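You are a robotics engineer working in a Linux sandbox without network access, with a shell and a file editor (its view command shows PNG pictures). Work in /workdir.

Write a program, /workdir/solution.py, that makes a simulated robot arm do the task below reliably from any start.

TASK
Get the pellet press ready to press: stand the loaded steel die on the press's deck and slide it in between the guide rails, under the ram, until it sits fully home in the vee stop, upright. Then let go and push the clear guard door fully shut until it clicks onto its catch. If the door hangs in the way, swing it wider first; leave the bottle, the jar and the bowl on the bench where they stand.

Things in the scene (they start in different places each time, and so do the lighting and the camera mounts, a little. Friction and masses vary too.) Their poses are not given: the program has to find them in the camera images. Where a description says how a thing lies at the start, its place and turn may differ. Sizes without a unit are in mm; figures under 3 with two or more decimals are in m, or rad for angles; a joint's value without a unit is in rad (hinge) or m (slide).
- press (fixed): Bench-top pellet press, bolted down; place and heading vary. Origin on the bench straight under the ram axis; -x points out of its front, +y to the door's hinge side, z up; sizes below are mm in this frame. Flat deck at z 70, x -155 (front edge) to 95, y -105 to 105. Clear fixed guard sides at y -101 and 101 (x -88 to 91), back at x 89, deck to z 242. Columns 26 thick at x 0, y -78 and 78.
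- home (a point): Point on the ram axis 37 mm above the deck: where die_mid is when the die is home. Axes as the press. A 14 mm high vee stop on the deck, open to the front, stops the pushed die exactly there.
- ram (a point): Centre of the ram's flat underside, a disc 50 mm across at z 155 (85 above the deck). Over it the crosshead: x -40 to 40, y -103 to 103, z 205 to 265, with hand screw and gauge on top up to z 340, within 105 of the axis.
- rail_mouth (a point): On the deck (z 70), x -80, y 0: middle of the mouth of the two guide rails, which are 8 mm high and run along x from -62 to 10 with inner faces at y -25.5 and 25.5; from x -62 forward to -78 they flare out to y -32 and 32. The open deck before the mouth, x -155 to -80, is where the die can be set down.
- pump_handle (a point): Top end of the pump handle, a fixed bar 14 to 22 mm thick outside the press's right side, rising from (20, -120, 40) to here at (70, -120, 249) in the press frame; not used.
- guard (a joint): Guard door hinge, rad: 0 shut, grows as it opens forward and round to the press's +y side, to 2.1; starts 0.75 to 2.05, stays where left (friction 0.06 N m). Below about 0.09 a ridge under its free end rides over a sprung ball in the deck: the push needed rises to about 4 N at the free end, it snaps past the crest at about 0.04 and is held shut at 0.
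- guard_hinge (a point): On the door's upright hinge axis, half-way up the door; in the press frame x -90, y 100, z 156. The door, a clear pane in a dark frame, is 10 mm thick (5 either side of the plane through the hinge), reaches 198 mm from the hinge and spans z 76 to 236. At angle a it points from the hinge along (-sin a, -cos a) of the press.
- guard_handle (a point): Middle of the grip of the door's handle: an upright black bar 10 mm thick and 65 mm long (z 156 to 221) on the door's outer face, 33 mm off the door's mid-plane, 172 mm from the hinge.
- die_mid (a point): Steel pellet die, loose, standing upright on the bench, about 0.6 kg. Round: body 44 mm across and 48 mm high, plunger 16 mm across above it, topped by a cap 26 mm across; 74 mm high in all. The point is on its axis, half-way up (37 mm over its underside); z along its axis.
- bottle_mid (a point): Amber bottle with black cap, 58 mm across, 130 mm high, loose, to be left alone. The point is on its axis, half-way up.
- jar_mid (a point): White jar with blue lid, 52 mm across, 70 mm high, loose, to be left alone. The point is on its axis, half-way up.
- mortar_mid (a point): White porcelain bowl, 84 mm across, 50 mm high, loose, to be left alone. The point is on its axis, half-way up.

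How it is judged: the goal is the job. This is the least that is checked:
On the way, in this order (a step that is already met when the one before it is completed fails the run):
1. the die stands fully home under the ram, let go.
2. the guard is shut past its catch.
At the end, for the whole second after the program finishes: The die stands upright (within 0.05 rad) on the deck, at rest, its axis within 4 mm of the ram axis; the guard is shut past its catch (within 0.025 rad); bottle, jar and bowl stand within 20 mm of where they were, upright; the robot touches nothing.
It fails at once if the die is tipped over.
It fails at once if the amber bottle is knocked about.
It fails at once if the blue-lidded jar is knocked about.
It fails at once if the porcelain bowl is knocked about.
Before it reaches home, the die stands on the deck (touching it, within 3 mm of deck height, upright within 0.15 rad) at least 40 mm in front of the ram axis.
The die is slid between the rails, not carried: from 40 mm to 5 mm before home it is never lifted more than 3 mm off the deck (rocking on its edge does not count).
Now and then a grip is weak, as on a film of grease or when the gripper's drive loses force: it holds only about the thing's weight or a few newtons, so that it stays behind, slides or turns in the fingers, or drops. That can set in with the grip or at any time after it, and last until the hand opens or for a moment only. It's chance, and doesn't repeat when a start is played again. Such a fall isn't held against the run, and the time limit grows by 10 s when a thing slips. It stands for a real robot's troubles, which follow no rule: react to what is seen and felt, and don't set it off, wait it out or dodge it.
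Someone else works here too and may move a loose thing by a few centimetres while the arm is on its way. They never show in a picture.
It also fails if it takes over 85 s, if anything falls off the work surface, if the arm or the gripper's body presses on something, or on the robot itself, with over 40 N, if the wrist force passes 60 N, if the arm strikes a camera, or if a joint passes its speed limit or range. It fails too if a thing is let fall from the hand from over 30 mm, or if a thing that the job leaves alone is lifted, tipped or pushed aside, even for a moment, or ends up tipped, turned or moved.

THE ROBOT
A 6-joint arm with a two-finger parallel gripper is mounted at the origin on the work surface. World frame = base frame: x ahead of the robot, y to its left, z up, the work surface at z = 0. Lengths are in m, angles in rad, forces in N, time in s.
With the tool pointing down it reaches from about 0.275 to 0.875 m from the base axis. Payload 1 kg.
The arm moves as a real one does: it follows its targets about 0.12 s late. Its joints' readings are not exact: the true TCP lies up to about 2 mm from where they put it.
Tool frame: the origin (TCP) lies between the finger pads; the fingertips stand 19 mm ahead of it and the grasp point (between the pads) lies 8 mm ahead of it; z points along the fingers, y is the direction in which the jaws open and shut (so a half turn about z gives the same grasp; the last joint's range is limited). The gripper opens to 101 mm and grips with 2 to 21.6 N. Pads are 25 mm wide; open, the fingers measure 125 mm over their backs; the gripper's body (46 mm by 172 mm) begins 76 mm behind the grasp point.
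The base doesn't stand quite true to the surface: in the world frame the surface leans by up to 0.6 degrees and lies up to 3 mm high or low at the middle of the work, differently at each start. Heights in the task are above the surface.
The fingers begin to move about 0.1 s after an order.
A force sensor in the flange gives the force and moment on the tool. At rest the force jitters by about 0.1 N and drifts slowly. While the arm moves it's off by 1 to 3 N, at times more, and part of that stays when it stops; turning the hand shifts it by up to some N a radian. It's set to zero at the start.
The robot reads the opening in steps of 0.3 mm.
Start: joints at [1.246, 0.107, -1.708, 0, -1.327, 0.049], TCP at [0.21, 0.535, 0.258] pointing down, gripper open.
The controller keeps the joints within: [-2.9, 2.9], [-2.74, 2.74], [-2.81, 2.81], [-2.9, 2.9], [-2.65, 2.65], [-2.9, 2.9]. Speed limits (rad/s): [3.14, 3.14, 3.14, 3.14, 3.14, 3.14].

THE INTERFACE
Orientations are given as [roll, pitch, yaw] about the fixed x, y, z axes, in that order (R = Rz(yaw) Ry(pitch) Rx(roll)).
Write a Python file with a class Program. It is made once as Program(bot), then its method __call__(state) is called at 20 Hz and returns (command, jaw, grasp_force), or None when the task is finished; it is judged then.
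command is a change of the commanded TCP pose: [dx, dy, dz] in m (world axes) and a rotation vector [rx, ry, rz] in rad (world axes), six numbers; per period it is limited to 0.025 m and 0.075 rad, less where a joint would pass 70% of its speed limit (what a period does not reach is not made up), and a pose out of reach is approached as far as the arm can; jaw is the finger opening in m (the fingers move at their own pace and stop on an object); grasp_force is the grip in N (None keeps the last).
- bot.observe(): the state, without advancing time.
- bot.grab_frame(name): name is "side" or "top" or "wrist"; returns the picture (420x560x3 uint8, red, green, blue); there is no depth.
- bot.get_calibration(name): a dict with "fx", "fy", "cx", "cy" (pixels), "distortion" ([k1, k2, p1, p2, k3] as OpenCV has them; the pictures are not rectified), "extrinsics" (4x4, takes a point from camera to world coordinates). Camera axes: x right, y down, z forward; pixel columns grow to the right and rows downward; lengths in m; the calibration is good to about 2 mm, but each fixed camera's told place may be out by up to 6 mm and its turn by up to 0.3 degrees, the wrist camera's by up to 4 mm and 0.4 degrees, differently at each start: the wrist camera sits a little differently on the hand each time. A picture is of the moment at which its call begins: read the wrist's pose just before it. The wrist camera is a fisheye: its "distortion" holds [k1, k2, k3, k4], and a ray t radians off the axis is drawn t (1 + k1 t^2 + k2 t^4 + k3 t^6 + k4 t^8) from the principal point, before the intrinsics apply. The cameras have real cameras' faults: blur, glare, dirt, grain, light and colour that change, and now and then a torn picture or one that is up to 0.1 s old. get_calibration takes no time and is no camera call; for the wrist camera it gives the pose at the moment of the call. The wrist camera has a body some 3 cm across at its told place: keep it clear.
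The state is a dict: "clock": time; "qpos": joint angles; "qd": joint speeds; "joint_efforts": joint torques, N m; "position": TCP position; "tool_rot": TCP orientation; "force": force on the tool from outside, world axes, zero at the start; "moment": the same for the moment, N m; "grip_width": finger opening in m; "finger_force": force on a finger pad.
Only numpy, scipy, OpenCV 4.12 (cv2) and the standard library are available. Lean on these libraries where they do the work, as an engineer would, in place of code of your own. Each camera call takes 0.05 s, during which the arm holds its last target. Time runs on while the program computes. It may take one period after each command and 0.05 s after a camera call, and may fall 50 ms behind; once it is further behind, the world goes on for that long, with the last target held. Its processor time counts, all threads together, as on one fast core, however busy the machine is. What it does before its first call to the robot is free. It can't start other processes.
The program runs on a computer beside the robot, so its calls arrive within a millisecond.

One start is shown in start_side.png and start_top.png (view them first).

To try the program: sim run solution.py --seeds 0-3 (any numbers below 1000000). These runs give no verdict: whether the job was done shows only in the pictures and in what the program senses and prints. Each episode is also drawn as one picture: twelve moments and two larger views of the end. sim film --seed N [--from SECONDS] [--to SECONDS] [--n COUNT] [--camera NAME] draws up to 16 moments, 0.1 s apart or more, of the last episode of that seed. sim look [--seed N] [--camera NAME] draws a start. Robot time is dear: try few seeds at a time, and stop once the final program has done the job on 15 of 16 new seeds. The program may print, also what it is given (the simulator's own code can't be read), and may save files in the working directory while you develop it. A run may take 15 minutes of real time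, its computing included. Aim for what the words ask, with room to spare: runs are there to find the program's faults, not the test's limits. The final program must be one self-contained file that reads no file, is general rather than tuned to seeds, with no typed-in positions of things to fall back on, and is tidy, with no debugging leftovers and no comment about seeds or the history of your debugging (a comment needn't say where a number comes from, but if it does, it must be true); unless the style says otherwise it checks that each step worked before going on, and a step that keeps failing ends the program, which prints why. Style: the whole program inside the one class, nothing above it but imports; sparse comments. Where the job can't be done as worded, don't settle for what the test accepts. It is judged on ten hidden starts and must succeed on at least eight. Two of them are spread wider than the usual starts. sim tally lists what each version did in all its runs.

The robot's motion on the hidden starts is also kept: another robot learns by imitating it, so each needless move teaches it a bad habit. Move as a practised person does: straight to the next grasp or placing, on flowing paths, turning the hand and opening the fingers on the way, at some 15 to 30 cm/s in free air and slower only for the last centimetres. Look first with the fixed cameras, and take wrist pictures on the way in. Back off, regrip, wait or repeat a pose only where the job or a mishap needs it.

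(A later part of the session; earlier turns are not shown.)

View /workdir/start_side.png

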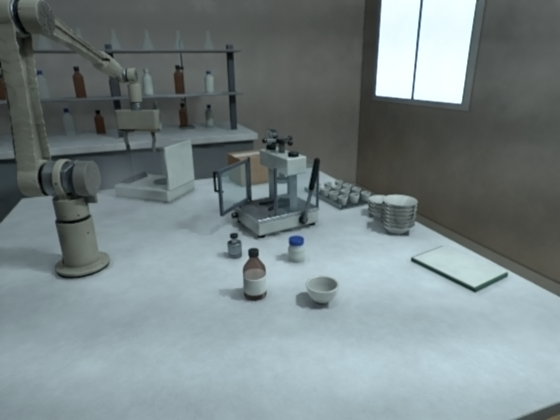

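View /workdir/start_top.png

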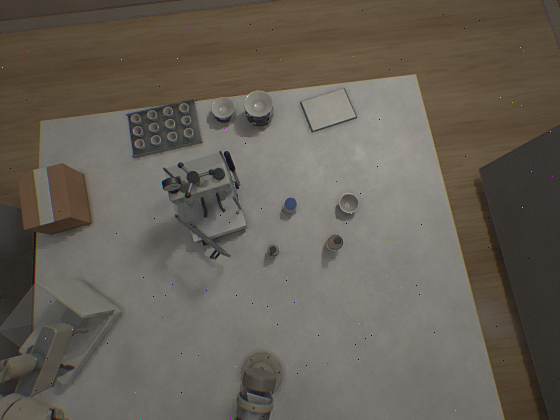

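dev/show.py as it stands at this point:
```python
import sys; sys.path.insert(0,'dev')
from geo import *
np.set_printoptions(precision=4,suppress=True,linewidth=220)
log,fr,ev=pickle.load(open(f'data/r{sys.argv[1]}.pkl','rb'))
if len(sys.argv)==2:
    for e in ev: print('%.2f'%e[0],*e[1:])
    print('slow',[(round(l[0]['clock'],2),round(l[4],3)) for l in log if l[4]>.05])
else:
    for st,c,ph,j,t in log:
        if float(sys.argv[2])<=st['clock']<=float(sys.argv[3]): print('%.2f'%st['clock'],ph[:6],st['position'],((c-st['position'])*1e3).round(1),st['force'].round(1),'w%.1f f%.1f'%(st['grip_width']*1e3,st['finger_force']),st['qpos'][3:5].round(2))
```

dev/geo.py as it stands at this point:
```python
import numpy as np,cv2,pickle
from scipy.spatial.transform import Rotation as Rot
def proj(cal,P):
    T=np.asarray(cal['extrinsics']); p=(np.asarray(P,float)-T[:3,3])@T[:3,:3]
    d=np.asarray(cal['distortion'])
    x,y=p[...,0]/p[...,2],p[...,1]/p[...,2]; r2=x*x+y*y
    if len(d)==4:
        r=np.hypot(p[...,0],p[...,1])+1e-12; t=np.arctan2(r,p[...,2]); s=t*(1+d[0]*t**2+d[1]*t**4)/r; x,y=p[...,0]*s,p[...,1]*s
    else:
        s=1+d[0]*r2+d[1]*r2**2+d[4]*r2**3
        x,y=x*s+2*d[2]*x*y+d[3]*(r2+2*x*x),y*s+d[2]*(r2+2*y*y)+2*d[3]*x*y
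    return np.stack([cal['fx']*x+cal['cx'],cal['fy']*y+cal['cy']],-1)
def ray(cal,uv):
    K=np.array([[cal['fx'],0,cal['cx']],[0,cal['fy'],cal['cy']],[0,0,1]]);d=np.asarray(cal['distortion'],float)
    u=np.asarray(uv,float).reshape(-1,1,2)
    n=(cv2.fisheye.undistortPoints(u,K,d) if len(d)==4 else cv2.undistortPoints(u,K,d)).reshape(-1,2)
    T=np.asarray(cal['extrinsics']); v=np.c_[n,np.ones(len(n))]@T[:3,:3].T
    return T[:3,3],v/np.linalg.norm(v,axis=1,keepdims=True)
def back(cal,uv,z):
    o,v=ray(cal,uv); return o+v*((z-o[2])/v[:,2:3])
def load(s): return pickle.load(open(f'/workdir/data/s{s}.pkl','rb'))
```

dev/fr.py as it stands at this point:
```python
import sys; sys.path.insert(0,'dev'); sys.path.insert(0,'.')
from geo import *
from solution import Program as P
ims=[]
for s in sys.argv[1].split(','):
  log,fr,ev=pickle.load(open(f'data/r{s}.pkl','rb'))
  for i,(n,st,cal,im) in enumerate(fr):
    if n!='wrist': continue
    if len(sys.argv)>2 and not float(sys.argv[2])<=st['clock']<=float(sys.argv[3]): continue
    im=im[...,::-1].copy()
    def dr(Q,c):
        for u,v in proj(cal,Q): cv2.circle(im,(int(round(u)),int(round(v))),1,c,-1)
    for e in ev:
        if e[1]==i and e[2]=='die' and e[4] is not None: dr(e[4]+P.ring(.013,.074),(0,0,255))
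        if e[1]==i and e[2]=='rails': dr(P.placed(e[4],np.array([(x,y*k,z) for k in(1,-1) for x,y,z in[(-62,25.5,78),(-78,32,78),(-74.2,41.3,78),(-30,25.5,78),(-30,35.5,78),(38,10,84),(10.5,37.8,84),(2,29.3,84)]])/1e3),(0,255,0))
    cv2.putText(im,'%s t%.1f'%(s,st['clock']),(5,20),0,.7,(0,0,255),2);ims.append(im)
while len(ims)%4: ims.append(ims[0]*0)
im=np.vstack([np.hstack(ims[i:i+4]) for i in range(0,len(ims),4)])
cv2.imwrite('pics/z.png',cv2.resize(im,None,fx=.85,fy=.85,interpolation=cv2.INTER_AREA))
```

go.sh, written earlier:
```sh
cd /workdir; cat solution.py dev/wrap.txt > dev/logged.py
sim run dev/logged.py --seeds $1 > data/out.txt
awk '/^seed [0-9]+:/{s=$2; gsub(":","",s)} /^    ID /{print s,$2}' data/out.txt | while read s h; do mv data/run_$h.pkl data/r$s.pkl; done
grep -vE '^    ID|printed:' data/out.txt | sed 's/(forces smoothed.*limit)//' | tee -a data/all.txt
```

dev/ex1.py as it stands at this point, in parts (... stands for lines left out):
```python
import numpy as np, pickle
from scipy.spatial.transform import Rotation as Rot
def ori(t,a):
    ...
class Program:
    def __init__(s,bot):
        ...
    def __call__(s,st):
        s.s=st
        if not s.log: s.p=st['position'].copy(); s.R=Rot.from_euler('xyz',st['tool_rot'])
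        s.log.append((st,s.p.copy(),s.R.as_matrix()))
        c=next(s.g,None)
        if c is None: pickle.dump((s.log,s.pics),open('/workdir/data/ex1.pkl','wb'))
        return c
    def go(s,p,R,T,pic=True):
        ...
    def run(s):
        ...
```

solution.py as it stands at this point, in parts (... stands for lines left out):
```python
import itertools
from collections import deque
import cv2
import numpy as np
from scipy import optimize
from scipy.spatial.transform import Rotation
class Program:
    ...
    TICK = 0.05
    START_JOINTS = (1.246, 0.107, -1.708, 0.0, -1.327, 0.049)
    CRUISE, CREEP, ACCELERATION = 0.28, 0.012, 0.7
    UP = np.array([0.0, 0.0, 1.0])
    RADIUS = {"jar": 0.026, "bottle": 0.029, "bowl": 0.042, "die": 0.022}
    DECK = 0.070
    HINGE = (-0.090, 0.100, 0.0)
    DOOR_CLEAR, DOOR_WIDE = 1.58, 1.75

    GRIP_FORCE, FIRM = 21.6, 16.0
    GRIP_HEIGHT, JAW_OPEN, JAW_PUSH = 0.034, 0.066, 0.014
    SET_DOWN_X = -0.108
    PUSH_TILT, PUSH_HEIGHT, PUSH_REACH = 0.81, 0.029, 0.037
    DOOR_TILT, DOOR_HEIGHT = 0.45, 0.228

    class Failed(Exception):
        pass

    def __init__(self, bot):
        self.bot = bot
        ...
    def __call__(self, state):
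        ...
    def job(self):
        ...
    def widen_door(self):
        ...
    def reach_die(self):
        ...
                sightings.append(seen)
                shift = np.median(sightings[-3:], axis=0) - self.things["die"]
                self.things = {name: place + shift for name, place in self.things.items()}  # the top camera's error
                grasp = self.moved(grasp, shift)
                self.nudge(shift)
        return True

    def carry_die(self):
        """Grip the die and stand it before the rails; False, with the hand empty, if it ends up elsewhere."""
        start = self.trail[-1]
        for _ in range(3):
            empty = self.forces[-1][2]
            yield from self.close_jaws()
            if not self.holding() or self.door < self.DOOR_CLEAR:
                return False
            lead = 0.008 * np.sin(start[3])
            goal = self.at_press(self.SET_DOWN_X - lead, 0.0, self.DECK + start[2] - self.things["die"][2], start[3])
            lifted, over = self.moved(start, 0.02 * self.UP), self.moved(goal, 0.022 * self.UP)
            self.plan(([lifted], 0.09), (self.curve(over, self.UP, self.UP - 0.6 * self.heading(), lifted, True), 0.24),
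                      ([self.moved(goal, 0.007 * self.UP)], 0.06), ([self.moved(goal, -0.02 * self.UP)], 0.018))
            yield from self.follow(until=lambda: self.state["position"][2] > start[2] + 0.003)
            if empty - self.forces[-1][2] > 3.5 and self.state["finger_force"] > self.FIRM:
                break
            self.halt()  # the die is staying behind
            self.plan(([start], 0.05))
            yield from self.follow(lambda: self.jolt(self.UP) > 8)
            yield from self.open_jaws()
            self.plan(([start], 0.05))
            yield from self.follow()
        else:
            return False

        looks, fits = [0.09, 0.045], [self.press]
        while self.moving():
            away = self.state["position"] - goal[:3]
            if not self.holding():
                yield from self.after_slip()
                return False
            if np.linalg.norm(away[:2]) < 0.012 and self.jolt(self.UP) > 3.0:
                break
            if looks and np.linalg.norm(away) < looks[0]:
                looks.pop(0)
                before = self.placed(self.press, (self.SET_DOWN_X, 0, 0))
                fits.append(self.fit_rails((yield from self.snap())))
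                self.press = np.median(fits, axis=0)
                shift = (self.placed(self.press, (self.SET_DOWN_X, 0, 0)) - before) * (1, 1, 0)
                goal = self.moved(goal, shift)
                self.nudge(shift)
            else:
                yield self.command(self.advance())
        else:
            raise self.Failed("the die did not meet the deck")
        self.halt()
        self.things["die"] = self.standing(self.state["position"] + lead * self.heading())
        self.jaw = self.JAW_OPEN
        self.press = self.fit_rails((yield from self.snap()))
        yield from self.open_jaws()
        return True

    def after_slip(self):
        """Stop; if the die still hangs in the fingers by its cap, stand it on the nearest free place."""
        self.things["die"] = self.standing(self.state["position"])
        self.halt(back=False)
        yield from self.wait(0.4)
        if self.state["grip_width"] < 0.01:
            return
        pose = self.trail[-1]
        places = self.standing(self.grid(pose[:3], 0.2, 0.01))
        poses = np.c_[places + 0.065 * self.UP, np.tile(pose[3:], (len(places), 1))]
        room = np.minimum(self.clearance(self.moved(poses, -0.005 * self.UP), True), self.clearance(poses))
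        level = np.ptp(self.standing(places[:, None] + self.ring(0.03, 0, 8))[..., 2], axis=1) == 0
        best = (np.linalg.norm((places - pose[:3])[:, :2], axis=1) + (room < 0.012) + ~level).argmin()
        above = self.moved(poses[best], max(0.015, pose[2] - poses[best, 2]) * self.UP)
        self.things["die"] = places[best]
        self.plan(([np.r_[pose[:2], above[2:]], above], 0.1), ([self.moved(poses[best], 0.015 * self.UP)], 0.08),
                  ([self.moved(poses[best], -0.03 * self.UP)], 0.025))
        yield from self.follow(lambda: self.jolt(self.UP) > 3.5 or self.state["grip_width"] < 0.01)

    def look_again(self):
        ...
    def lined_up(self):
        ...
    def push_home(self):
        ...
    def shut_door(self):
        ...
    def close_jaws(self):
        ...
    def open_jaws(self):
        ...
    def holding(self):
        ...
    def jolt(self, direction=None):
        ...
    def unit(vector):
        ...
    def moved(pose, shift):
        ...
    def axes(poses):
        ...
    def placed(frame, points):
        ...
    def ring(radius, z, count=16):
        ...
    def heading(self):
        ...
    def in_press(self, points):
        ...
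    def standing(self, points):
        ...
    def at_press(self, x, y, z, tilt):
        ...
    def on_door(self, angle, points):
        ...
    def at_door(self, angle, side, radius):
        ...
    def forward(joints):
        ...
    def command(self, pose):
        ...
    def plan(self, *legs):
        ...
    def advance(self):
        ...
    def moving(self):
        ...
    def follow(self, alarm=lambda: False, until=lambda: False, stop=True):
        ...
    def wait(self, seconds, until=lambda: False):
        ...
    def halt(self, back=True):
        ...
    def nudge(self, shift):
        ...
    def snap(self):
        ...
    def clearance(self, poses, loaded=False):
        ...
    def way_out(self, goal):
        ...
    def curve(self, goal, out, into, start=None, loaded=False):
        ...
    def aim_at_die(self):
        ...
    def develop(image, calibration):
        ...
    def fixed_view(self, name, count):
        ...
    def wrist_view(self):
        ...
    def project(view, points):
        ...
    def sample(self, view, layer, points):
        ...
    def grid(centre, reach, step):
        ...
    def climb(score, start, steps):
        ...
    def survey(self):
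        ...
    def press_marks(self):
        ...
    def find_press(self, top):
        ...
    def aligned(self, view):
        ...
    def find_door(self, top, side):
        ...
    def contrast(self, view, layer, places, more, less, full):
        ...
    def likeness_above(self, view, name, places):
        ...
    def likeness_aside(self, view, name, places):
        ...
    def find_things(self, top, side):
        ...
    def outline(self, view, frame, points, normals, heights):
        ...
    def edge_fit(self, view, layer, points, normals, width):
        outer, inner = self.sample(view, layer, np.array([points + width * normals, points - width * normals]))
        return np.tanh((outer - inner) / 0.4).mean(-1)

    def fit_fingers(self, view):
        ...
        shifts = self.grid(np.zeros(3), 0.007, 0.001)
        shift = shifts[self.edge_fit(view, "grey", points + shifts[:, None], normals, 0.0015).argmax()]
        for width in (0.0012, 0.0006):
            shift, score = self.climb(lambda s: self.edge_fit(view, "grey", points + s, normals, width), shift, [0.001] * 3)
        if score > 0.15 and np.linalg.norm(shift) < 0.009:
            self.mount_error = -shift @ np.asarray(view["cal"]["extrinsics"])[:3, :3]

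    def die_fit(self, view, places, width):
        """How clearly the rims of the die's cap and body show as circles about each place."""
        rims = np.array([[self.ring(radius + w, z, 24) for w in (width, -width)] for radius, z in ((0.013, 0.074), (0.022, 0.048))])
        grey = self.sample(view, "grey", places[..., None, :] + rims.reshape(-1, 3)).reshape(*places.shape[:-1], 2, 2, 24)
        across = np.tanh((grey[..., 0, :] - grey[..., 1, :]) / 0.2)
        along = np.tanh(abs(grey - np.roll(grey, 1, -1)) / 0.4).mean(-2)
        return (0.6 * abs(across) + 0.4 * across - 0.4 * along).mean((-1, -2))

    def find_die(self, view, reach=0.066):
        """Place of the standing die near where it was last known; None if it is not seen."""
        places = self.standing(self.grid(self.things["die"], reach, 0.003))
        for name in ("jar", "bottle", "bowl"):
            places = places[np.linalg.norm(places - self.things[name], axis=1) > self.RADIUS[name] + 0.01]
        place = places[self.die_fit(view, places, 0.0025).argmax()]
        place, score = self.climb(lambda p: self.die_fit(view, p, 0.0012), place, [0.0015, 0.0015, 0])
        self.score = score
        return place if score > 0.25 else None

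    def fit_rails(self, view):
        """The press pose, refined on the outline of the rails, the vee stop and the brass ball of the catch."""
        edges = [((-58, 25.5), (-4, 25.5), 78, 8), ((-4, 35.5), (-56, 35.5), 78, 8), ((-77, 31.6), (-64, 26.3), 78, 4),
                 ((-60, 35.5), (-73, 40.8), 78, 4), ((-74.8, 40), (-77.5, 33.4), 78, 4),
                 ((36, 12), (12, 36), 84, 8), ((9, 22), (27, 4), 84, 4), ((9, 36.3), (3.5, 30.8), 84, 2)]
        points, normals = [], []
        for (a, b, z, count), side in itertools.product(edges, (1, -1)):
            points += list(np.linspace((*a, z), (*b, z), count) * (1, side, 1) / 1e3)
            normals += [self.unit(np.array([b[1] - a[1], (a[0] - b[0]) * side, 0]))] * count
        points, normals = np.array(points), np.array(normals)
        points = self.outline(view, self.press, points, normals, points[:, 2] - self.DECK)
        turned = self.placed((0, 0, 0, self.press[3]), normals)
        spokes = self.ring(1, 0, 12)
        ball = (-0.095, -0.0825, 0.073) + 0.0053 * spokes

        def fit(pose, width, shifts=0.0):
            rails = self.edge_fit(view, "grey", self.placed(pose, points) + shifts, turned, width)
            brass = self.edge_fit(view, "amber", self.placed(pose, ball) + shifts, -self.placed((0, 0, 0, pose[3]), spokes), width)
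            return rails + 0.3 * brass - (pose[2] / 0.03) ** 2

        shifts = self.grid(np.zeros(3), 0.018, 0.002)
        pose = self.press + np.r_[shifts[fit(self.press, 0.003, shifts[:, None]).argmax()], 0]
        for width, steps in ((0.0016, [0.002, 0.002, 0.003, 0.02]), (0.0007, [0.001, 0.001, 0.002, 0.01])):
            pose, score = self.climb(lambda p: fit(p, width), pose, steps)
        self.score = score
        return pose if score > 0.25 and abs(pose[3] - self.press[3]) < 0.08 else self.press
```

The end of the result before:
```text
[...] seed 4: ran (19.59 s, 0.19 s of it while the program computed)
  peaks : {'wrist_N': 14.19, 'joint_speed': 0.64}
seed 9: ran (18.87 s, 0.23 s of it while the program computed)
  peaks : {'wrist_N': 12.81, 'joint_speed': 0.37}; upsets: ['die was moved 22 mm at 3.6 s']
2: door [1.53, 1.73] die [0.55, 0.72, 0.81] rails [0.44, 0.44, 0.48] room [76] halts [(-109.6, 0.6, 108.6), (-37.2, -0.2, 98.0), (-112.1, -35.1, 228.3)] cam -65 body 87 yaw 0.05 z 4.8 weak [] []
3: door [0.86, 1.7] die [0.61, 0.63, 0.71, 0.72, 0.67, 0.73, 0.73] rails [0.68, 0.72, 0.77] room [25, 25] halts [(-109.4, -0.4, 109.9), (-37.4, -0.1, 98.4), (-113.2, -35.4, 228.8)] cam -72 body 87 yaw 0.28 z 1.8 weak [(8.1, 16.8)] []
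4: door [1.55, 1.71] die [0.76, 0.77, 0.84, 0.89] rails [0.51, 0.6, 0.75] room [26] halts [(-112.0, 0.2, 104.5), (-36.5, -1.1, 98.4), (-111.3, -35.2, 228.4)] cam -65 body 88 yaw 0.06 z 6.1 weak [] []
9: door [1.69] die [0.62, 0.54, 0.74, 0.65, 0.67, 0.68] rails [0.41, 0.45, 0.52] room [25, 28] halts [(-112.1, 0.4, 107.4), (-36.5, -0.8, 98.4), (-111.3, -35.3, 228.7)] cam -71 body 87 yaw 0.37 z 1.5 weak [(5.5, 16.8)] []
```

```bash
cd /workdir; python3 dev/show.py 2 | head -20; cat > dev/td.py <<'E'
import sys,glob,time; sys.path.insert(0,'dev'); sys.path.insert(0,'.')
from geo import *
from solution import Program
np.set_printoptions(precision=1,suppress=True,linewidth=220)
rng=np.random.default_rng(0);T=[];S=[];F=[]
for f in sorted(glob.glob('data/r[0-9]*.pkl')):
    log,fr,ev=pickle.load(open(f,'rb'))
    p=Program(None)
    if fr[0][0]=='wrist': p.state=fr[0][1];p.fit_fingers(p.develop(fr[0][3],fr[0][2]))
    sv=[e for e in ev if e[2]=='survey'][0];press=sv[-3];th={k:np.r_[v,0] for k,v in sv[-1].items()}
    def view(i):
        n,st,cal,im=fr[i];v=p.develop(im,cal);v['eye']=v['eye']+cal['extrinsics'][:3,:3]@p.mount_error;return v
    t0=min([e[0] for e in ev if e[2]=='>carry_die']+[99])
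    D=[e for e in ev if e[2]=='die' and e[0]<t0];truth=[e[4] for e in D if e[4] is not None][-1];o=f[5:-4]+':'
    for e in D:
        p.press=press;p.things=dict(th,die=truth+np.r_[rng.uniform(-.03,.03,2),0]);v=view(e[1]);t=time.process_time();r=p.find_die(v);T.append(time.process_time()-t);sc=getattr(p,'score',0)
        p.things['hide']=truth
        G=p.grid(truth,.066,.003)
        old=p.grid;p.grid=lambda c,r_,s:(lambda g:g[np.linalg.norm(g-truth,axis=1)>.012] if r_>.02 else g)(old(c,r_,s));r2=p.find_die(v);del p.grid
        o+=' %s/%.2f(%.2f)'%('--' if r is None else '%.0f'%(np.linalg.norm(r-truth)*1e3),sc,p.score if r2 is None or np.linalg.norm(r2-truth)>.008 else 0)
    R=[e for e in ev if e[2]=='rails']
    if R and fr[0][0]=='wrist':
        home=[l[0]['position'] for l in log if l[2]=='push_home'][-1];o+='  ||'
        for e in R[-3:]:
            v=view(e[1]);q=[]
            for k in range(4):
                p.press=press+np.r_[rng.uniform(-.004,.004,2),0,rng.uniform(-.02,.02)];p.press=p.fit_rails(v);q.append(np.r_[p.in_press(home)[:2]*1e3,p.press[2]*1e3])
            o+=' %s±%.1f %.2f'%(np.median(q,0),np.ptp(q,axis=0).max(),p.score)
    print(o)
print(np.mean(T))
E
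python3 dev/td.py
```

```text
0.00 6 door 1.53
0.00 6 survey [ 0.     -0.002  -0.0019] [0.6721 0.0642 0.     0.0389] 1.53 {'jar': array([ 0.622, -0.35 ]), 'bottle': array([ 0.442, -0.386]), 'bowl': array([ 0.606, -0.23 ]), 'die': array([ 0.47 , -0.182])}
0.00 6 >widen_door
0.00 6 curve [0.272 0.197 0.123 0.11  0.067 0.046 0.047 0.041 0.032 0.036]
3.31 6 >reach_die
3.31 6 curve [0.012 0.052 0.086 0.128 0.165 0.176 0.17  0.161 0.145 0.118]
3.31 6 aim [ 0.4659 -0.1813  0.0409  0.54   -0.1653] [0.0764]
4.91 7 die [ 0.47  -0.182  0.   ] [ 0.4756 -0.185   0.    ] 0.5457529425621033
5.21 8 die [ 0.4756 -0.185   0.    ] [ 0.4787 -0.1851  0.    ] 0.7248279452323914
5.51 9 die [ 0.4772 -0.1851  0.    ] [ 0.4783 -0.1857  0.    ] 0.8074204325675964
6.01 9 >carry_die
6.01 9 >close_jaws
6.06 11 door 1.73
6.36 11 curve [0.079 0.082 0.084 0.062 0.043 0.026 0.028 0.032 0.031 0.021]
7.96 12 rails [0.6721 0.0642 0.     0.0389] [0.6691 0.0793 0.0051 0.062 ] 0.44326624735154974
8.16 13 rails [0.6706 0.0717 0.0026 0.0504] [0.6604 0.0637 0.0052 0.0527] 0.4392088633818221
9.01 13 halt [-0.1096  0.0006  0.1086] [-3.     -0.9008 -3.1493]
9.06 14 rails [0.6691 0.0642 0.0051 0.0527] [0.6611 0.064  0.0048 0.054 ] 0.47644421043793783
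9.21 14 >push_home
12.11 14 halt [-0.0372 -0.0002  0.098 ] [-14.1417  -0.9758   5.0766]
r1: 3/0.67(0.32) 1/0.76(0.21) 0/0.79(0.21)
r11: 9/0.61(0.61) 2/0.69(0.32) 1/0.69(0.36) 0/0.72(0.39)  || [-35.5   0.2   2.2]±0.3 0.48 [-46.2  -4.2  -4.8]±0.6 0.59 [-37.2   0.1   1.3]±0.2 0.66
r12: 2/0.50(0.36) 2/0.60(0.28) 5/0.62(0.31) 0/0.65(0.35)  || [-35.8   0.1   3.9]±0.3 0.60 [-36.8  -0.4   4.2]±0.2 0.62 [-37.3  -0.4   3.9]±0.1 0.78
r13: 1/0.59(0.32) 1/0.61(0.24) 1/0.70(0.29) 1/0.75(0.22) 0/0.69(0.31)  || [-35.4  -1.2   4.6]±0.4 0.48 [-36.3  -0.8   4.6]±5.0 0.41 [-37.1  -0.8   3.8]±4.6 0.48
r14: 1/0.52(0.27) 0/0.83(0.27) 0/0.82(0.31) 0/0.79(0.24)  || [-39.2   1.4   3.2]±0.3 0.48 [-42.    1.4  -5.3]±0.1 0.46 [-39.4   1.    3.3]±0.2 0.54
r18: 0/0.67(0.24) 6/0.71(0.26) 1/0.77(0.26) 0/0.81(0.33) 0/0.82(0.24) 0/0.83(0.27)  || [-36.4   0.9   3.4]±4.7 0.27 [-41.6  -1.8   0. ]±6.7 0.24 [-39.2   3.1  -0.6]±0.2 0.32
r1a: 3/0.67(0.17) 1/0.74(0.21) 0/0.79(0.28)
r2: 1/0.58(0.30) 1/0.72(0.34) 0/0.81(0.31)  || [-46.4 -14.7   4.8]±0.2 0.44 [-37.4   1.8   1.8]±7.0 0.34 [-37.3  -0.2   4.8]±2.8 0.48
r23: 21/0.32(0.32) 19/0.33(0.33) 2/0.53(0.31) 0/0.53(0.26) 0/0.57(0.27) 0/0.60(0.30) 0/0.59(0.29)  || [-36.7   0.6   4.1]±0.1 0.60 [-36.6   0.3   4.7]±0.1 0.66 [-36.9  -0.2   4.8]±0.1 0.75
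r3: 4/0.61(0.25) 3/0.63(0.28) 2/0.71(0.24) 1/0.72(0.25) 1/0.67(0.30) 1/0.73(0.21) 0/0.73(0.31)  || [-36.3  -0.5   2.3]±0.1 0.68 [-37.4  -0.    2. ]±0.1 0.72 [-37.6  -0.1   1.8]±0.1 0.77
r4: 3/0.76(0.40) 2/0.77(0.32) 0/0.84(0.36) 0/0.89(0.23)  || [-34.7  -1.3   6.2]±0.2 0.51 [-35.6  -1.2   6.9]±0.2 0.60 [-36.7  -1.1   6.1]±0.1 0.75
r5: 0/0.71(0.32) 1/0.87(0.25) 0/0.85(0.31) 0/0.83(0.27)  || [-36.5   0.3   3.2]±2.8 0.43 [-38.4   3.4   0.4]±7.4 0.50 [-41.2   3.2   1.4]±4.4 0.41
r7: 4/0.54(0.34) 2/0.66(0.34) 2/0.70(0.33) 0/0.71(0.33)  || [-36.   -1.3   6.3]±0.2 0.47 [-37.2  -0.9   6.5]±0.1 0.60 [-38.2  -0.8   6.6]±0.1 0.75
r9: 1/0.62(0.25) 1/0.54(0.22) 0/0.74(0.23) 0/0.65(0.34) 1/0.67(0.24) 0/0.68(0.19)  || [-35.8  -0.3   2.3]±0.3 0.41 [-36.5  -0.3   2.2]±0.1 0.45 [-36.6  -0.8   1.5]±0.1 0.52
0.028477873624999983
```

```bash
cd /workdir; python3 - <<'E'
s=open('solution.py').read()
a=s.index("        shifts = self.grid(np.zeros(3), 0.018, 0.002)\n        pose")
s=s[:a]+'''        shifts = self.grid(np.zeros(3), 0.018, 0.003)
        start = self.press + np.r_[shifts[fit(self.press, 0.003, shifts[:, None]).argmax()], 0]
        shifts, peaks = self.grid(np.zeros(3), 0.006, 0.0015), []
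        for z, turn in itertools.product((-0.003, 0.002, 0.007), (-0.04, -0.02, 0, 0.02, 0.04)):
            pose = np.r_[start[:2], z, start[3] + turn]
            scores = fit(pose, 0.0012, shifts[:, None])
            peaks.append((scores.max(), *(pose + np.r_[shifts[scores.argmax()], 0])))
        pose, score = self.climb(lambda p: fit(p, 0.0007), np.array(max(peaks)[1:]), [0.001, 0.001, 0.003, 0.01])
        self.score = score
        return pose if score > 0.28 else self.press
'''
s=s.replace("rails + 0.3 * brass - (pose[2] / 0.03) ** 2","rails + 0.2 * brass").replace("np.tanh((outer - inner) / 0.4)","np.tanh((outer - inner) / 0.25)")
open('solution.py','w').write(s)
E
python3 dev/td.py | sed 's/:.*||/:/'
cat > dev/td2.py <<'E'
import sys,glob,time,itertools; sys.path.insert(0,'dev'); sys.path.insert(0,'.')
from geo import *
from solution import Program
data=[]
for f in sorted(glob.glob('data/r[0-9]*.pkl')):
    log,fr,ev=pickle.load(open(f,'rb'));p=Program(None)
    if fr[0][0]=='wrist': p.state=fr[0][1];p.fit_fingers(p.develop(fr[0][3],fr[0][2]))
    t0=min([e[0] for e in ev if e[2]=='>carry_die']+[99]);D=[e for e in ev if e[2]=='die' and e[0]<t0];truth=[e[4] for e in D if e[4] is not None][-1]
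    for e in D:
        n,st,cal,im=fr[e[1]];v=p.develop(im,cal);v['eye']=v['eye']+cal['extrinsics'][:3,:3]@p.mount_error;data.append((f[5:-4],v,truth))
def fit(v,places,width,k,sg,al,wb):
    rims=np.array([[p.ring(r+w,z,24) for w in(width,-width)] for r,z in((.013,.074),(.022,.048),(.022,.001))])
    g=p.sample(v,'grey',places[...,None,:]+rims.reshape(-1,3)).reshape(*places.shape[:-1],3,2,24)
    ac=np.tanh((g[...,0,:]-g[...,1,:])/k);lo=np.tanh(abs(g-np.roll(g,1,-1))/(2*k)).mean(-2)
    sg=np.array(sg)[:,None];s=(1-sg)*abs(ac)+sg*ac-al*lo
    vis=((v['eye']-places.reshape(-1,3).mean(0))@p.ring(1,0,24).T>.022)*wb
    W=np.array([np.ones(24),np.ones(24),vis]);return (s*W).sum((-1,-2))/W.sum()
for k,sg,al,wb in itertools.product((.2,.1),((.4,.4,.4),(.5,.15,.15),(.6,0,0)),(.4,.7),(0,1)):
    tr=[];fa=[];ok=0
    for n,v,t in data:
        G=p.grid(t+(.001,.0012,0),.06,.003);c=fit(v,G,.002,k,sg,al,wb);near=np.linalg.norm(G-t,axis=1)<.012;ok+=near[c.argmax()]
        for m,L in((near,tr),(np.linalg.norm(G-t,axis=1)>.017,fa)):
            L.append(fit(v,p.grid(G[m][c[m].argmax()],.003,.001),.001,k,sg,al,wb).max())
    tr,fa=np.array(tr),np.array(fa);print(k,sg,al,wb,'coarse ok %d/%d true'%(ok,len(data)),np.sort(tr)[:4].round(2),'false',np.sort(fa)[-3:].round(2),'margin %.2f'%(tr-fa).min())
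E
python3 dev/td2.py
```

```text
r1: 3/0.67(0.32) 1/0.76(0.21) 0/0.79(0.21)
r11: [-36.3   0.3   2.3]±0.5 0.65 [-47.   -4.1  -5.1]±0.1 0.76 [-37.1   0.1   1.8]±0.1 0.75
r12: [-35.4   0.3   5.3]±0.4 0.77 [-36.7  -0.5   4.7]±0.5 0.76 [-37.3  -0.4   4.3]±0.7 0.89
r13: [-34.9  -1.2   5.1]±0.3 0.63 [-35.8  -0.7   5.1]±0.2 0.70 [-37.1  -0.7   4.9]±0.2 0.74
r14: [-39.1   1.4   4. ]±0.4 0.62 [-42.1   1.4  -5.1]±0.1 0.61 [-39.5   1.1   4. ]±0.1 0.66
r18: [-36.4  -0.5   7. ]±0.4 0.41 [-37.2  -0.3   8.7]±0.1 0.46 [-37.9  -0.3   7.8]±0.2 0.47
r1a: 3/0.67(0.17) 1/0.74(0.21) 0/0.79(0.28)
r2: [-45.9 -14.4   5.9]±0.4 0.60 [-36.7   0.    6.2]±0.4 0.59 [-37.4  -0.    5.6]±0.1 0.61
r23: [-36.1   0.8   5.2]±0.4 0.76 [-36.2   0.4   5.4]±0.3 0.81 [-36.7  -0.1   4.9]±0.1 0.88
r3: [-36.1  -0.5   2.6]±0.3 0.81 [-37.4   0.    2.4]±0.1 0.85 [-37.6  -0.1   2.2]±0.0 0.86
r4: [-33.7  -1.5   8.3]±0.9 0.70 [-36.   -1.1   7.8]±0.4 0.80 [-36.7  -1.    6.8]±0.1 0.90
r5: [-36.9   2.9   7.2]±4.5 0.52 [-37.   -0.3   5.9]±0.6 0.64 [-37.8  -0.5   5.7]±9.2 0.70
r7: [-35.5  -1.3   7.7]±0.3 0.68 [-36.7  -0.9   7.5]±0.1 0.83 [-38.1  -0.8   7.2]±0.1 0.93
r9: [-35.5  -0.3   2.9]±1.2 0.52 [-36.5  -0.3   2.6]±0.2 0.57 [-36.6  -0.8   2.1]±0.3 0.63
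0.025823649578124993
0.2 (0.4, 0.4, 0.4) 0.4 0 coarse ok 63/64 true [0.32 0.45 0.47 0.47] false [0.31 0.31 0.34] margin 0.05
0.2 (0.4, 0.4, 0.4) 0.4 1 coarse ok 64/64 true [0.35 0.42 0.46 0.48] false [0.28 0.3  0.31] margin 0.10
0.2 (0.4, 0.4, 0.4) 0.7 0 coarse ok 63/64 true [0.27 0.36 0.39 0.4 ] false [0.22 0.23 0.29] margin 0.09
0.2 (0.4, 0.4, 0.4) 0.7 1 coarse ok 64/64 true [0.3  0.35 0.39 0.39] false [0.22 0.23 0.25] margin 0.12
0.2 (0.5, 0.15, 0.15) 0.4 0 coarse ok 63/64 true [0.33 0.46 0.51 0.52] false [0.32 0.32 0.35] margin 0.06
0.2 (0.5, 0.15, 0.15) 0.4 1 coarse ok 64/64 true [0.36 0.49 0.49 0.49] false [0.31 0.31 0.31] margin 0.11
0.2 (0.5, 0.15, 0.15) 0.7 0 coarse ok 63/64 true [0.28 0.36 0.45 0.45] false [0.26 0.26 0.3 ] margin 0.09
0.2 (0.5, 0.15, 0.15) 0.7 1 coarse ok 64/64 true [0.31 0.4  0.42 0.42] false [0.23 0.24 0.26] margin 0.14
0.2 (0.6, 0, 0) 0.4 0 coarse ok 63/64 true [0.33 0.47 0.56 0.56] false [0.36 0.37 0.37] margin 0.07
0.2 (0.6, 0, 0) 0.4 1 coarse ok 64/64 true [0.36 0.5  0.51 0.51] false [0.32 0.32 0.33] margin 0.12
0.2 (0.6, 0, 0) 0.7 0 coarse ok 63/64 true [0.28 0.37 0.49 0.5 ] false [0.3  0.31 0.31] margin 0.12
0.2 (0.6, 0, 0) 0.7 1 coarse ok 64/64 true [0.31 0.41 0.44 0.45] false [0.26 0.26 0.27] margin 0.15
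0.1 (0.4, 0.4, 0.4) 0.4 0 coarse ok 61/64 true [0.39 0.51 0.52 0.53] false [0.44 0.45 0.49] margin 0.08
0.1 (0.4, 0.4, 0.4) 0.4 1 coarse ok 63/64 true [0.45 0.49 0.5  0.51] false [0.44 0.44 0.44] margin 0.12
0.1 (0.4, 0.4, 0.4) 0.7 0 coarse ok 62/64 true [0.31 0.4  0.41 0.41] false [0.32 0.33 0.4 ] margin 0.08
0.1 (0.4, 0.4, 0.4) 0.7 1 coarse ok 63/64 true [0.36 0.37 0.39 0.4 ] false [0.32 0.33 0.36] margin 0.11
0.1 (0.5, 0.15, 0.15) 0.4 0 coarse ok 63/64 true [0.42 0.57 0.57 0.59] false [0.46 0.46 0.5 ] margin 0.09
0.1 (0.5, 0.15, 0.15) 0.4 1 coarse ok 64/64 true [0.47 0.54 0.55 0.59] false [0.45 0.46 0.46] margin 0.14
0.1 (0.5, 0.15, 0.15) 0.7 0 coarse ok 63/64 true [0.33 0.46 0.46 0.47] false [0.33 0.35 0.41] margin 0.09
0.1 (0.5, 0.15, 0.15) 0.7 1 coarse ok 63/64 true [0.38 0.42 0.45 0.48] false [0.33 0.35 0.37] margin 0.15
0.1 (0.6, 0, 0) 0.4 0 coarse ok 63/64 true [0.43 0.61 0.62 0.62] false [0.47 0.48 0.51] margin 0.10
0.1 (0.6, 0, 0) 0.4 1 coarse ok 64/64 true [0.48 0.57 0.59 0.61] false [0.46 0.47 0.48] margin 0.17
0.1 (0.6, 0, 0) 0.7 0 coarse ok 63/64 true [0.34 0.46 0.51 0.52] false [0.37 0.37 0.42] margin 0.09
0.1 (0.6, 0, 0) 0.7 1 coarse ok 64/64 true [0.39 0.46 0.47 0.5 ] false [0.34 0.37 0.37] margin 0.16
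```

```bash
cd /workdir; python3 - <<'E'
s=open('solution.py').read()
a=s.index("    def die_fit("); b=s.index("    def fit_rails(")
s=s[:a]+'''    def die_fit(self, view, places, width):
        """How clearly the rims of the die's cap, shoulder and foot show as circles about each place."""
        circles = ((0.013, 0.074), (0.022, 0.048), (0.022, 0.001))
        rims = np.vstack([self.ring(radius + w, z, 24) for radius, z in circles for w in (width, -width)])
        grey = self.sample(view, "grey", places[..., None, :] + rims).reshape(*places.shape[:-1], 3, 2, 24)
        across = np.tanh((grey[..., 0, :] - grey[..., 1, :]) / 0.15)
        along = np.tanh(abs(grey - np.roll(grey, 1, -1)) / 0.3).mean(-2)
        darker = np.array([[0.6], [0.0], [0.0]])  # the cap is black, but the steel may shine
        visible = np.ones((3, 24))
        visible[2] = self.ring(1, 0, 24) @ (view["eye"] - places.reshape(-1, 3).mean(0)) > 0.022
        score = darker * across + (1 - darker) * abs(across) - 0.6 * along
        return (score * visible).sum((-1, -2)) / visible.sum()

    def find_die(self, view, reach=0.06):
        """Place of the standing die near where it was last known; None if it is not seen."""
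        places = self.standing(self.grid(self.things["die"], reach, 0.003))
        for name in ("jar", "bottle", "bowl"):
            places = places[np.linalg.norm(places - self.things[name], axis=1) > self.RADIUS[name] + 0.01]
        place = places[self.die_fit(view, places, 0.002).argmax()]
        place, score = self.climb(lambda p: self.die_fit(view, p, 0.001), place, [0.0015, 0.0015, 0])
        self.score = score
        return place if score > 0.35 else None

'''+s[b:]
s=s.replace("(-0.003, 0.002, 0.007)","(-0.002, 0.003, 0.008)").replace("rails + 0.2 * brass","rails + 0.3 * brass").replace("0.45, 0.228","0.45, 0.226")
a=s.index("    def carry_die("); b=s.index("    def after_slip(")
s=s[:a]+'''    def carry_die(self):
        """Grip the die and stand it before the rails; False if it is not left standing there."""
        start = self.trail[-1]
        lead = 0.008 * np.sin(start[3])
        goal = self.at_press(self.SET_DOWN_X - lead, 0.0, self.DECK + start[2] - self.things["die"][2], start[3])
        if not (yield from self.lift_die(start, goal)):
            return False
        looks, fits = [0.09, 0.045], [self.press]
        while self.moving():
            away = self.state["position"] - goal[:3]
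            if not self.holding():
                yield from self.after_slip()
                return False
            if np.linalg.norm(away[:2]) < 0.012 and self.jolt(self.UP) > 3.0:
                break
            if looks and np.linalg.norm(away) < looks.pop(0) if False else looks and np.linalg.norm(away) < looks[0]:
                looks.pop(0)
                before = self.placed(self.press, (self.SET_DOWN_X, 0, 0))
                fits.append(self.fit_rails((yield from self.snap())))
                self.press = np.median(fits, axis=0)
                shift = (self.placed(self.press, (self.SET_DOWN_X, 0, 0)) - before) * (1, 1, 0)
                goal = self.moved(goal, shift)
                self.nudge(shift)
            else:
                yield self.command(self.advance())
        else:
            raise self.Failed("the die did not meet the deck")
        self.halt()
        self.things["die"] = self.standing(self.state["position"] + lead * self.heading())
        self.jaw = self.JAW_OPEN
        self.press = self.fit_rails((yield from self.snap()))
        yield from self.wait(0.4, lambda: self.state["grip_width"] > 0.046)
        seen = self.find_die((yield from self.snap()), 0.021)
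        if seen is None:
            return False
        self.things["die"] = seen
        return self.lined_up()

    def lift_die(self, start, goal):
        """Grip and start on the way to the goal; grip anew if the die's weight does not come along."""
        lifted, over = self.moved(start, 0.02 * self.UP), self.moved(goal, 0.022 * self.UP)
        for _ in range(3):
            empty = self.forces[-1][2]
            yield from self.close_jaws()
            if not self.holding() or self.door < self.DOOR_CLEAR:
                return False
            if self.state["finger_force"] > self.FIRM:
                way = self.curve(over, self.UP, self.UP - 0.6 * self.heading(), lifted, loaded=True)
                self.plan(([lifted], 0.09), (way, 0.24), ([self.moved(goal, 0.007 * self.UP)], 0.06),
                          ([self.moved(goal, -0.02 * self.UP)], 0.018))
                yield from self.follow(until=lambda: self.state["position"][2] > start[2] + 0.003)
                if empty - self.forces[-1][2] > 4.0 and self.state["finger_force"] > self.FIRM:
                    return True
                self.halt()
                self.plan(([start], 0.05))
                yield from self.follow()
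            yield from self.open_jaws()
        return False

'''.replace("looks and np.linalg.norm(away) < looks.pop(0) if False else ","")+s[b:]
open('solution.py','w').write(s)
w=open('dev/wrap.txt').read()
w=w.replace("len(a) > 4","k.get('loaded',False)")
w=w.replace("        s.log.append(","""        if INJ and c is not None and s.phase in ('carry_die', 'close_jaws') and s.jaw == 0 and not getattr(s, 'inj_done', False):
            if getattr(s, 't_inj', None) is None and eval(INJ[0]): s.t_inj = st['clock']; s.note('INJECT', s.in_press(st['position']))
            if getattr(s, 't_inj', None) is not None and st['clock'] < s.t_inj + INJ[2]: c = (c[0], c[1], INJ[1])
        elif getattr(s, 't_inj', None) is not None and c is not None:
            if s.jaw > 0: s.inj_done = True
            if not getattr(s, 'inj_done', False) and st['clock'] < s.t_inj + INJ[2]: c = (c[0], c[1], INJ[1])
        s.log.append(""")
open('dev/wrap.txt','w').write(w)
g=open('dev/go.sh').read().replace("> dev/logged.py",'> dev/logged.py; echo "INJ = ${2:-None}" >> dev/logged.py')
open('dev/go.sh','w').write(g)
E
python3 dev/td.py
bash dev/go.sh 6 "(\"s.in_press(st['position'])[2]>.11 and s.holding()\",2,99)"; python3 dev/show.py 6
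```

```text
r1: 2/0.70(0.00) 1/0.76(0.23) 0/0.79(0.13)
r11: 11/0.53(0.52) 1/0.65(0.24) 1/0.60(0.22) 0/0.67(0.21)  || [-34.1   0.3   4.9]±2.5 0.68 [-46.9  -4.1  -4.9]±1.0 0.84 [-37.2   0.1   1.9]±0.1 0.83
r12: 2/0.52(0.25) 2/0.66(0.23) 3/0.58(0.29) 1/0.62(0.32)  || [-35.2   0.5   5.7]±0.4 0.82 [-36.5  -0.5   5.4]±0.3 0.83 [-37.3  -0.4   4.4]±0.3 0.97
r13: 1/0.64(0.25) 1/0.70(0.15) 0/0.81(0.17) 1/0.73(0.21) 0/0.75(0.17)  || [-34.8  -1.2   5.2]±0.2 0.70 [-35.7  -0.7   5. ]±0.2 0.78 [-37.1  -0.7   4.8]±0.6 0.81
r14: 1/0.49(0.30) 0/0.82(0.22) 0/0.79(0.27) 0/0.77(0.16)  || [-39.    1.4   4. ]±0.2 0.67 [-42.1   1.4  -5.1]±0.1 0.67 [-39.6   1.    3.9]±0.1 0.73
r18: 0/0.77(0.20) 5/0.61(0.24) 1/0.82(0.24) 0/0.81(0.25) 0/0.83(0.19) 0/0.81(0.22)  || [-35.9  -0.    7.4]±2.5 0.45 [-37.2  -0.3   8.7]±0.3 0.49 [-38.1  -0.4   7.5]±0.1 0.53
r1a: 2/0.69(0.21) 1/0.74(0.14) 0/0.79(0.19)
r2: 0/0.57(0.25) 1/0.71(0.28) 0/0.78(0.13)  || [-45.6 -14.2   6.4]±0.4 0.66 [-36.5   0.    6.3]±0.2 0.65 [-37.4  -0.1   5.5]±0.1 0.68
r23: 1/0.38(0.20) 2/0.50(0.21) 1/0.53(0.23) 0/0.61(0.27) 1/0.61(0.23) 1/0.67(0.27) 1/0.69(0.23)  || [-35.5   0.9   6. ]±0.3 0.80 [-36.1   0.4   5.5]±0.1 0.88 [-36.6  -0.1   4.9]±0.1 0.95
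r3: 3/0.53(0.23) 3/0.55(0.26) 1/0.64(0.17) 1/0.63(0.17) 1/0.66(0.17) 0/0.70(0.19) 0/0.69(0.19)  || [-35.9  -0.4   3.1]±0.3 0.87 [-37.3   0.    2.5]±0.2 0.91 [-37.6  -0.1   2.2]±0.1 0.93
r4: 2/0.70(0.34) 1/0.68(0.27) 0/0.81(0.25) 1/0.88(0.22)  || [-33.6  -1.5   8.5]±0.8 0.77 [-35.8  -1.1   8. ]±0.7 0.87 [-36.7  -1.    6.8]±0.1 0.99
r5: 0/0.68(0.24) 1/0.81(0.22) 0/0.78(0.22) 0/0.77(0.22)  || [-36.4   1.1   7.5]±5.8 0.58 [-36.9  -0.3   5.6]±0.4 0.70 [-37.9  -0.5   5.1]±9.2 0.76
r7: 4/0.50(0.24) 2/0.56(0.25) 1/0.71(0.33) 0/0.66(0.32)  || [-35.2  -1.2   7.9]±0.1 0.73 [-36.5  -0.9   7.7]±0.1 0.88 [-38.1  -0.9   7.2]±0.0 1.00
r9: 1/0.57(0.20) 1/0.63(0.18) 0/0.75(0.23) 0/0.63(0.14) 0/0.68(0.19) 0/0.71(0.12)  || [-35.4  -0.3   3.1]±0.8 0.58 [-36.4  -0.2   2.8]±0.2 0.63 [-36.7  -0.8   2.2]±0.2 0.70
0.036010498874999956
seed 6: ran (9.77 s, 0.32 s of it while the program computed)
  peaks : {'wrist_N': 8.38, 'joint_speed': 0.3}
    Stopped: the die is not to be seen standing anywhere near
seed 6 drawn, picture: /workdir/pics/film_43_6.png
1 run
0.00 6 door 2.0
0.00 6 survey [-0.0008 -0.0003  0.0022] [0.6803 0.0669 0.     0.1607] 2.0 {'jar': array([ 0.618, -0.378]), 'bottle': array([ 0.45 , -0.402]), 'bowl': array([ 0.646, -0.222]), 'die': array([ 0.554, -0.29 ])}
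0.00 6 >reach_die
0.00 6 curve [0.236 0.157 0.074 0.034 0.043 0.09  0.103 0.085 0.088 0.047]
0.00 6 aim [ 0.5502 -0.2885  0.0409  0.54   -0.3607] [0.0255]
3.77 7 die [ 0.554 -0.29   0.   ] [ 0.5547 -0.29    0.    ] 0.6653672431169425
4.08 8 die [ 0.5547 -0.29    0.    ] [ 0.5544 -0.2894  0.    ] 0.7829831027359303
4.38 9 die [ 0.5545 -0.2897  0.    ] [ 0.5546 -0.2892  0.    ] 0.8535479796575565
4.88 9 >carry_die
4.88 9 >close_jaws
5.22 9 curve [0.029 0.03  0.03  0.035 0.049 0.031 0.027 0.027 0.036 0.029]
6.12 9 INJECT [-0.1749 -0.2637  0.1139]
6.28 9 >after_slip
6.28 9 halt [-0.1652 -0.2327  0.1314] [ 2.4195 -5.0315  3.1522]
6.67 9 >look_again
7.22 9 curve [0.055 0.056 0.058 0.061 0.065 0.071 0.077 0.083 0.088 0.092]
8.03 10 die [ 0.5545 -0.1893  0.    ] None 0.23968288311571406
8.22 11 die [ 0.5545 -0.1893  0.    ] None 0.24230502084093658
8.37 12 die [ 0.5545 -0.1893  0.    ] None 0.23636112480970292
slow [(0.0, 0.405), (3.77, 0.068), (4.38, 0.059), (8.03, 0.243), (8.22, 0.16), (8.37, 0.156)]
```

```bash
cd /workdir; python3 dev/show.py 6 6.05 6.9; sim film --seed 6 --from 6.0 --to 7.5 --n 16 --camera wrist; python3 dev/fr.py 6 7 9
```

View /workdir/pics/z.png

```text
6.08 carry_ [ 0.55   -0.2326  0.1093] [-0.2 37.  12.2] [ 1.2 -5.1 -2.8] w43.7 f21.6 [ 0.18 -0.42]
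6.12 carry_ [ 0.5499 -0.2215  0.1139] [-0.  37.4 11. ] [ 1.8 -5.5 -3.9] w43.7 f21.6 [ 0.18 -0.43]
6.17 carry_ [ 0.551  -0.2108  0.1197] [-1.1 38.3  8.4] [ 1.5 -4.9 -2.3] w44.0 f2.0 [ 0.18 -0.44]
6.22 carry_ [ 0.5527 -0.2001  0.1257] [-2.8 39.3  5.2] [ 1.9 -5.2 -0.3] w44.0 f2.0 [ 0.19 -0.45]
6.28 after_ [ 0.5545 -0.1893  0.1314] [-4.5 28.5 -0.5] [ 2.4 -5.   3.2] w34.6 f0.0 [ 0.19 -0.45]
6.33 after_ [ 0.5567 -0.1785  0.1378] [-6.7 17.7 -6.8] [ 2.5 -4.2  2.4] w20.2 f0.0 [ 0.19 -0.46]
6.38 after_ [ 0.5578 -0.1684  0.1421] [ -7.9   7.6 -11.2] [ 2.3 -1.8  3.6] w7.8 f0.0 [ 0.19 -0.47]
6.42 after_ [ 0.5575 -0.1643  0.1427] [ -7.5   3.5 -11.8] [ 2.6 -2.8  3.4] w2.6 f0.0 [ 0.19 -0.47]
6.47 after_ [ 0.5555 -0.1634  0.1401] [-5.6  2.6 -9.2] [ 2.6 -4.6  2.3] w1.0 f0.0 [ 0.19 -0.47]
6.53 after_ [ 0.5529 -0.1617  0.1367] [-2.9  0.9 -5.8] [ 1.5 -4.   1.5] w0.7 f0.0 [ 0.2  -0.48]
6.58 after_ [ 0.5515 -0.1613  0.1346] [-1.6  0.5 -3.6] [ 2.1 -3.9  1.7] w0.7 f0.0 [ 0.2  -0.48]
6.62 after_ [ 0.5513 -0.1616  0.1338] [-1.4  0.8 -2.8] [ 2.4 -4.8  2.1] w0.7 f0.0 [ 0.19 -0.48]
6.67 look_a [ 0.5514 -0.1613  0.1335] [-1.4  0.4 -2.6] [ 2.5 -3.9  2.4] w0.7 f0.0 [ 0.2  -0.48]
6.72 look_a [ 0.5512 -0.1613  0.1331] [-1.3  0.5 -2.2] [ 2.8 -4.1  2.2] w0.3 f0.0 [ 0.2  -0.48]
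6.78 look_a [ 0.5508 -0.1613  0.1324] [-0.9  0.5 -1.5] [ 2.8 -4.3  2.4] w0.3 f0.0 [ 0.2  -0.48]
6.83 look_a [ 0.5504 -0.1609  0.1318] [-0.5  0.1 -0.9] [ 2.6 -4.   2.3] w3.6 f0.0 [ 0.2  -0.48]
6.88 look_a [ 0.5502 -0.161   0.1315] [-0.2  0.2 -0.5] [ 2.7 -4.3  2.3] w9.5 f0.0 [ 0.2  -0.48]
picture: /workdir/pics/part_0_6.png
```

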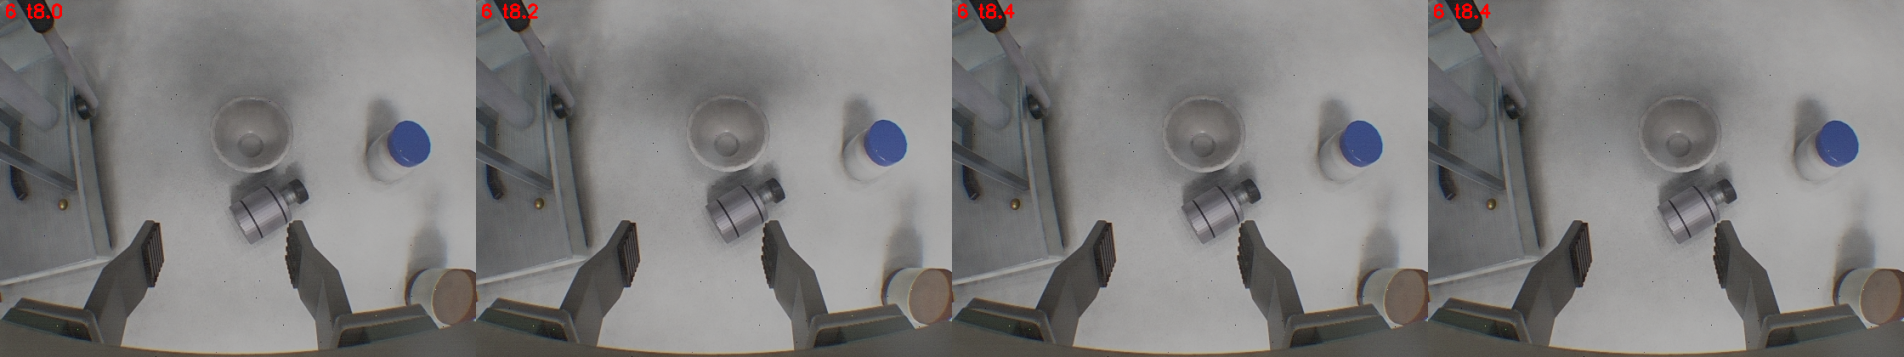

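```bash
cd /workdir; f(){ grep -v -E 'drawn|^. run'; }
bash dev/go.sh 6 '("True",2,99)' | f; python3 dev/show.py 6 | sed -n '9,40p' | cut -c1-150
bash dev/go.sh 8 "(\"s.phase=='carry_die' and st['position'][2]>.047 and s.holding()\",2,99)" | f; python3 dev/show.py 8 | sed -n '9,50p'| cut -c1-150
bash dev/go.sh 0 "(\"abs(s.in_press(st['position'])[1])<.01 and st['position'][2]<.135 and s.holding()\",2,99)" | f; python3 dev/show.py 0 | sed -n '9,50p'| cut -c1-150
```

```text
seed 6: ran (18.95 s, 0.2 s of it while the program computed)
  peaks : {'wrist_N': 12.85, 'joint_speed': 0.36}
4.90 9 >carry_die
4.90 9 >close_jaws
4.90 9 INJECT [-0.1857 -0.3286  0.0417]
5.75 9 >close_jaws
6.05 9 curve [0.029 0.03  0.03  0.036 0.049 0.031 0.027 0.027 0.036 0.029]
7.85 10 rails [0.6803 0.0669 0.     0.1607] [0.6728 0.0671 0.0067 0.192 ] 0.7294294238090515
8.10 11 rails [0.6766 0.067  0.0034 0.1764] [0.6739 0.0686 0.0076 0.1914] 0.6974391341209412
9.00 11 halt [-0.1096  0.      0.1052] [ 1.8044 -2.5914 -0.4038]
9.05 12 rails [0.6739 0.0671 0.0067 0.1914] [0.6754 0.0686 0.0064 0.1814] 0.823929488658905
9.20 13 die [0.5703 0.047  0.0767] [0.5718 0.0471 0.0764] 0.7442675279065346
9.20 13 >push_home
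12.20 13 halt [-0.0371 -0.0004  0.0984] [-7.9016 -6.1925  7.982 ]
12.20 13 >shut_door
12.20 13 curve [0.034 0.035 0.045 0.027 0.031 0.044 0.049 0.045 0.03  0.026]
17.05 13 halt [-0.1111 -0.0356  0.2264] [-7.589  -4.7001  8.5449]
slow [(0.0, 0.44), (4.1, 0.057), (4.4, 0.061), (8.1, 0.051), (9.05, 0.053)]
seed 8: ran (23.87 s, 0.33 s of it while the program computed)
  peaks : {'wrist_N': 14.48, 'joint_speed': 0.37}; upsets: ['die was moved 16 mm at 4.1 s']
4.28 8 aim [ 0.4381 -0.3922  0.0409  0.54   -0.183 ] [0.0701]
4.43 9 die [ 0.4422 -0.393   0.    ] [ 0.4424 -0.3932  0.    ] 0.7637814153312591
4.73 10 die [ 0.4423 -0.3931  0.    ] [ 0.4425 -0.3926  0.    ] 0.7282904331848301
5.03 11 die [ 0.4424 -0.393   0.    ] [ 0.4441 -0.3932  0.    ] 0.6783652811233575
5.33 11 >carry_die
5.33 11 >close_jaws
5.63 11 curve [0.069 0.065 0.053 0.024 0.031 0.043 0.083 0.064 0.05  0.03 ]
6.03 11 INJECT [-0.3991 -0.3899  0.05  ]
6.18 11 >after_slip
6.18 11 halt [-0.3968 -0.396   0.0755] [-2.4704  6.8691 -3.8738]
6.58 11 >look_again
7.13 11 curve [0.073 0.075 0.078 0.088 0.089 0.092 0.097 0.098 0.098 0.098]
8.08 12 die [ 0.4394 -0.3927  0.    ] [ 0.4315 -0.4184  0.    ] 0.7432756278929966
8.08 12 >reach_die
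8.08 12 curve [0.099 0.102 0.1   0.102 0.096 0.1   0.094 0.097 0.1   0.101]
8.08 12 aim [ 0.4275 -0.4175  0.0409  0.54   -0.2047] [0.0965]
8.28 13 die [ 0.4315 -0.4184  0.    ] [ 0.4315 -0.4184  0.    ] 0.7395913797081448
8.43 14 die [ 0.4315 -0.4184  0.    ] [ 0.4313 -0.4183  0.    ] 0.7685438621944437
8.72 15 die [ 0.4314 -0.4184  0.    ] [ 0.4254 -0.4201  0.    ] 0.632185592277286
9.03 16 die [ 0.4313 -0.4184  0.    ] [ 0.4292 -0.4174  0.    ] 0.5740172675707274
9.32 17 die [ 0.4292 -0.4183  0.    ] [ 0.4323 -0.4171  0.    ] 0.7787824597235158
9.72 17 >carry_die
9.72 17 >close_jaws
10.03 17 curve [0.09  0.08  0.066 0.03  0.037 0.036 0.087 0.067 0.051 0.031]
12.88 18 rails [0.6711 0.1178 0.     0.3605] [0.6623 0.1177 0.0056 0.3712] 0.7488660216331482
13.07 19 rails [0.6667 0.1177 0.0028 0.3659] [0.6636 0.1182 0.0044 0.3665] 0.8286335468292236
14.03 19 halt [-0.11   -0.0005  0.1062] [-2.5955  4.1841 -4.8284]
14.07 20 rails [0.6636 0.1178 0.0044 0.3665] [0.664  0.1188 0.0034 0.3646] 0.7854017615318298
14.22 21 die [0.5649 0.0794 0.0744] [0.5684 0.0801 0.0734] 0.6596859055648868
14.22 21 >push_home
17.23 21 halt [-0.0364  0.0002  0.0983] [-13.0499   0.1305   1.8778]
17.23 21 >shut_door
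17.23 21 curve [0.029 0.03  0.053 0.035 0.046 0.055 0.056 0.048 0.03  0.026]
21.98 21 halt [-0.1116 -0.0356  0.2266] [-11.7801   0.0824   3.6132]
slow [(0.0, 0.416), (4.13, 0.055), (4.28, 0.077), (4.43, 0.053), (8.08, 0.233)]
seed 0: ran (17.41 s, 0.16 s of it while the program computed)
  peaks : {'wrist_N': 12.99, 'joint_speed': 0.54}
4.91 9 >carry_die
4.91 9 >close_jaws
5.26 9 curve [0.036 0.04  0.038 0.036 0.041 0.026 0.027 0.03  0.034 0.024]
7.01 10 rails [0.6936 0.0606 0.     0.0001] [0.6788 0.0601 0.0102 0.0098] 0.5977458357810974
7.26 11 rails [0.6862 0.0603 0.0051 0.0049] [0.6797 0.0633 0.0093 0.0293] 0.6725224256515503
7.41 11 INJECT [-0.1077 -0.0002  0.1247]
7.51 11 halt [-0.1043  0.0007  0.122 ] [ 2.2157 -1.9714  4.1185]
7.56 12 rails [0.6797 0.0606 0.0093 0.0098] [0.6803 0.0628 0.0085 0.0242] 0.7616026401519775
7.71 13 die [0.5784 0.0603 0.0793] [0.5783 0.0602 0.0785] 0.4673595416590237
7.71 13 >push_home
10.86 13 halt [-0.0375 -0.0009  0.0982] [-6.5924 -6.1489  9.5533]
10.86 13 >shut_door
10.86 13 curve [0.024 0.034 0.052 0.033 0.049 0.059 0.06  0.052 0.034 0.026]
15.51 13 halt [-0.1118 -0.0352  0.2262] [-5.1128 -5.6357  9.0753]
slow [(0.0, 0.372), (3.81, 0.054), (4.11, 0.051), (4.41, 0.05), (7.01, 0.057), (7.26, 0.058)]
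```

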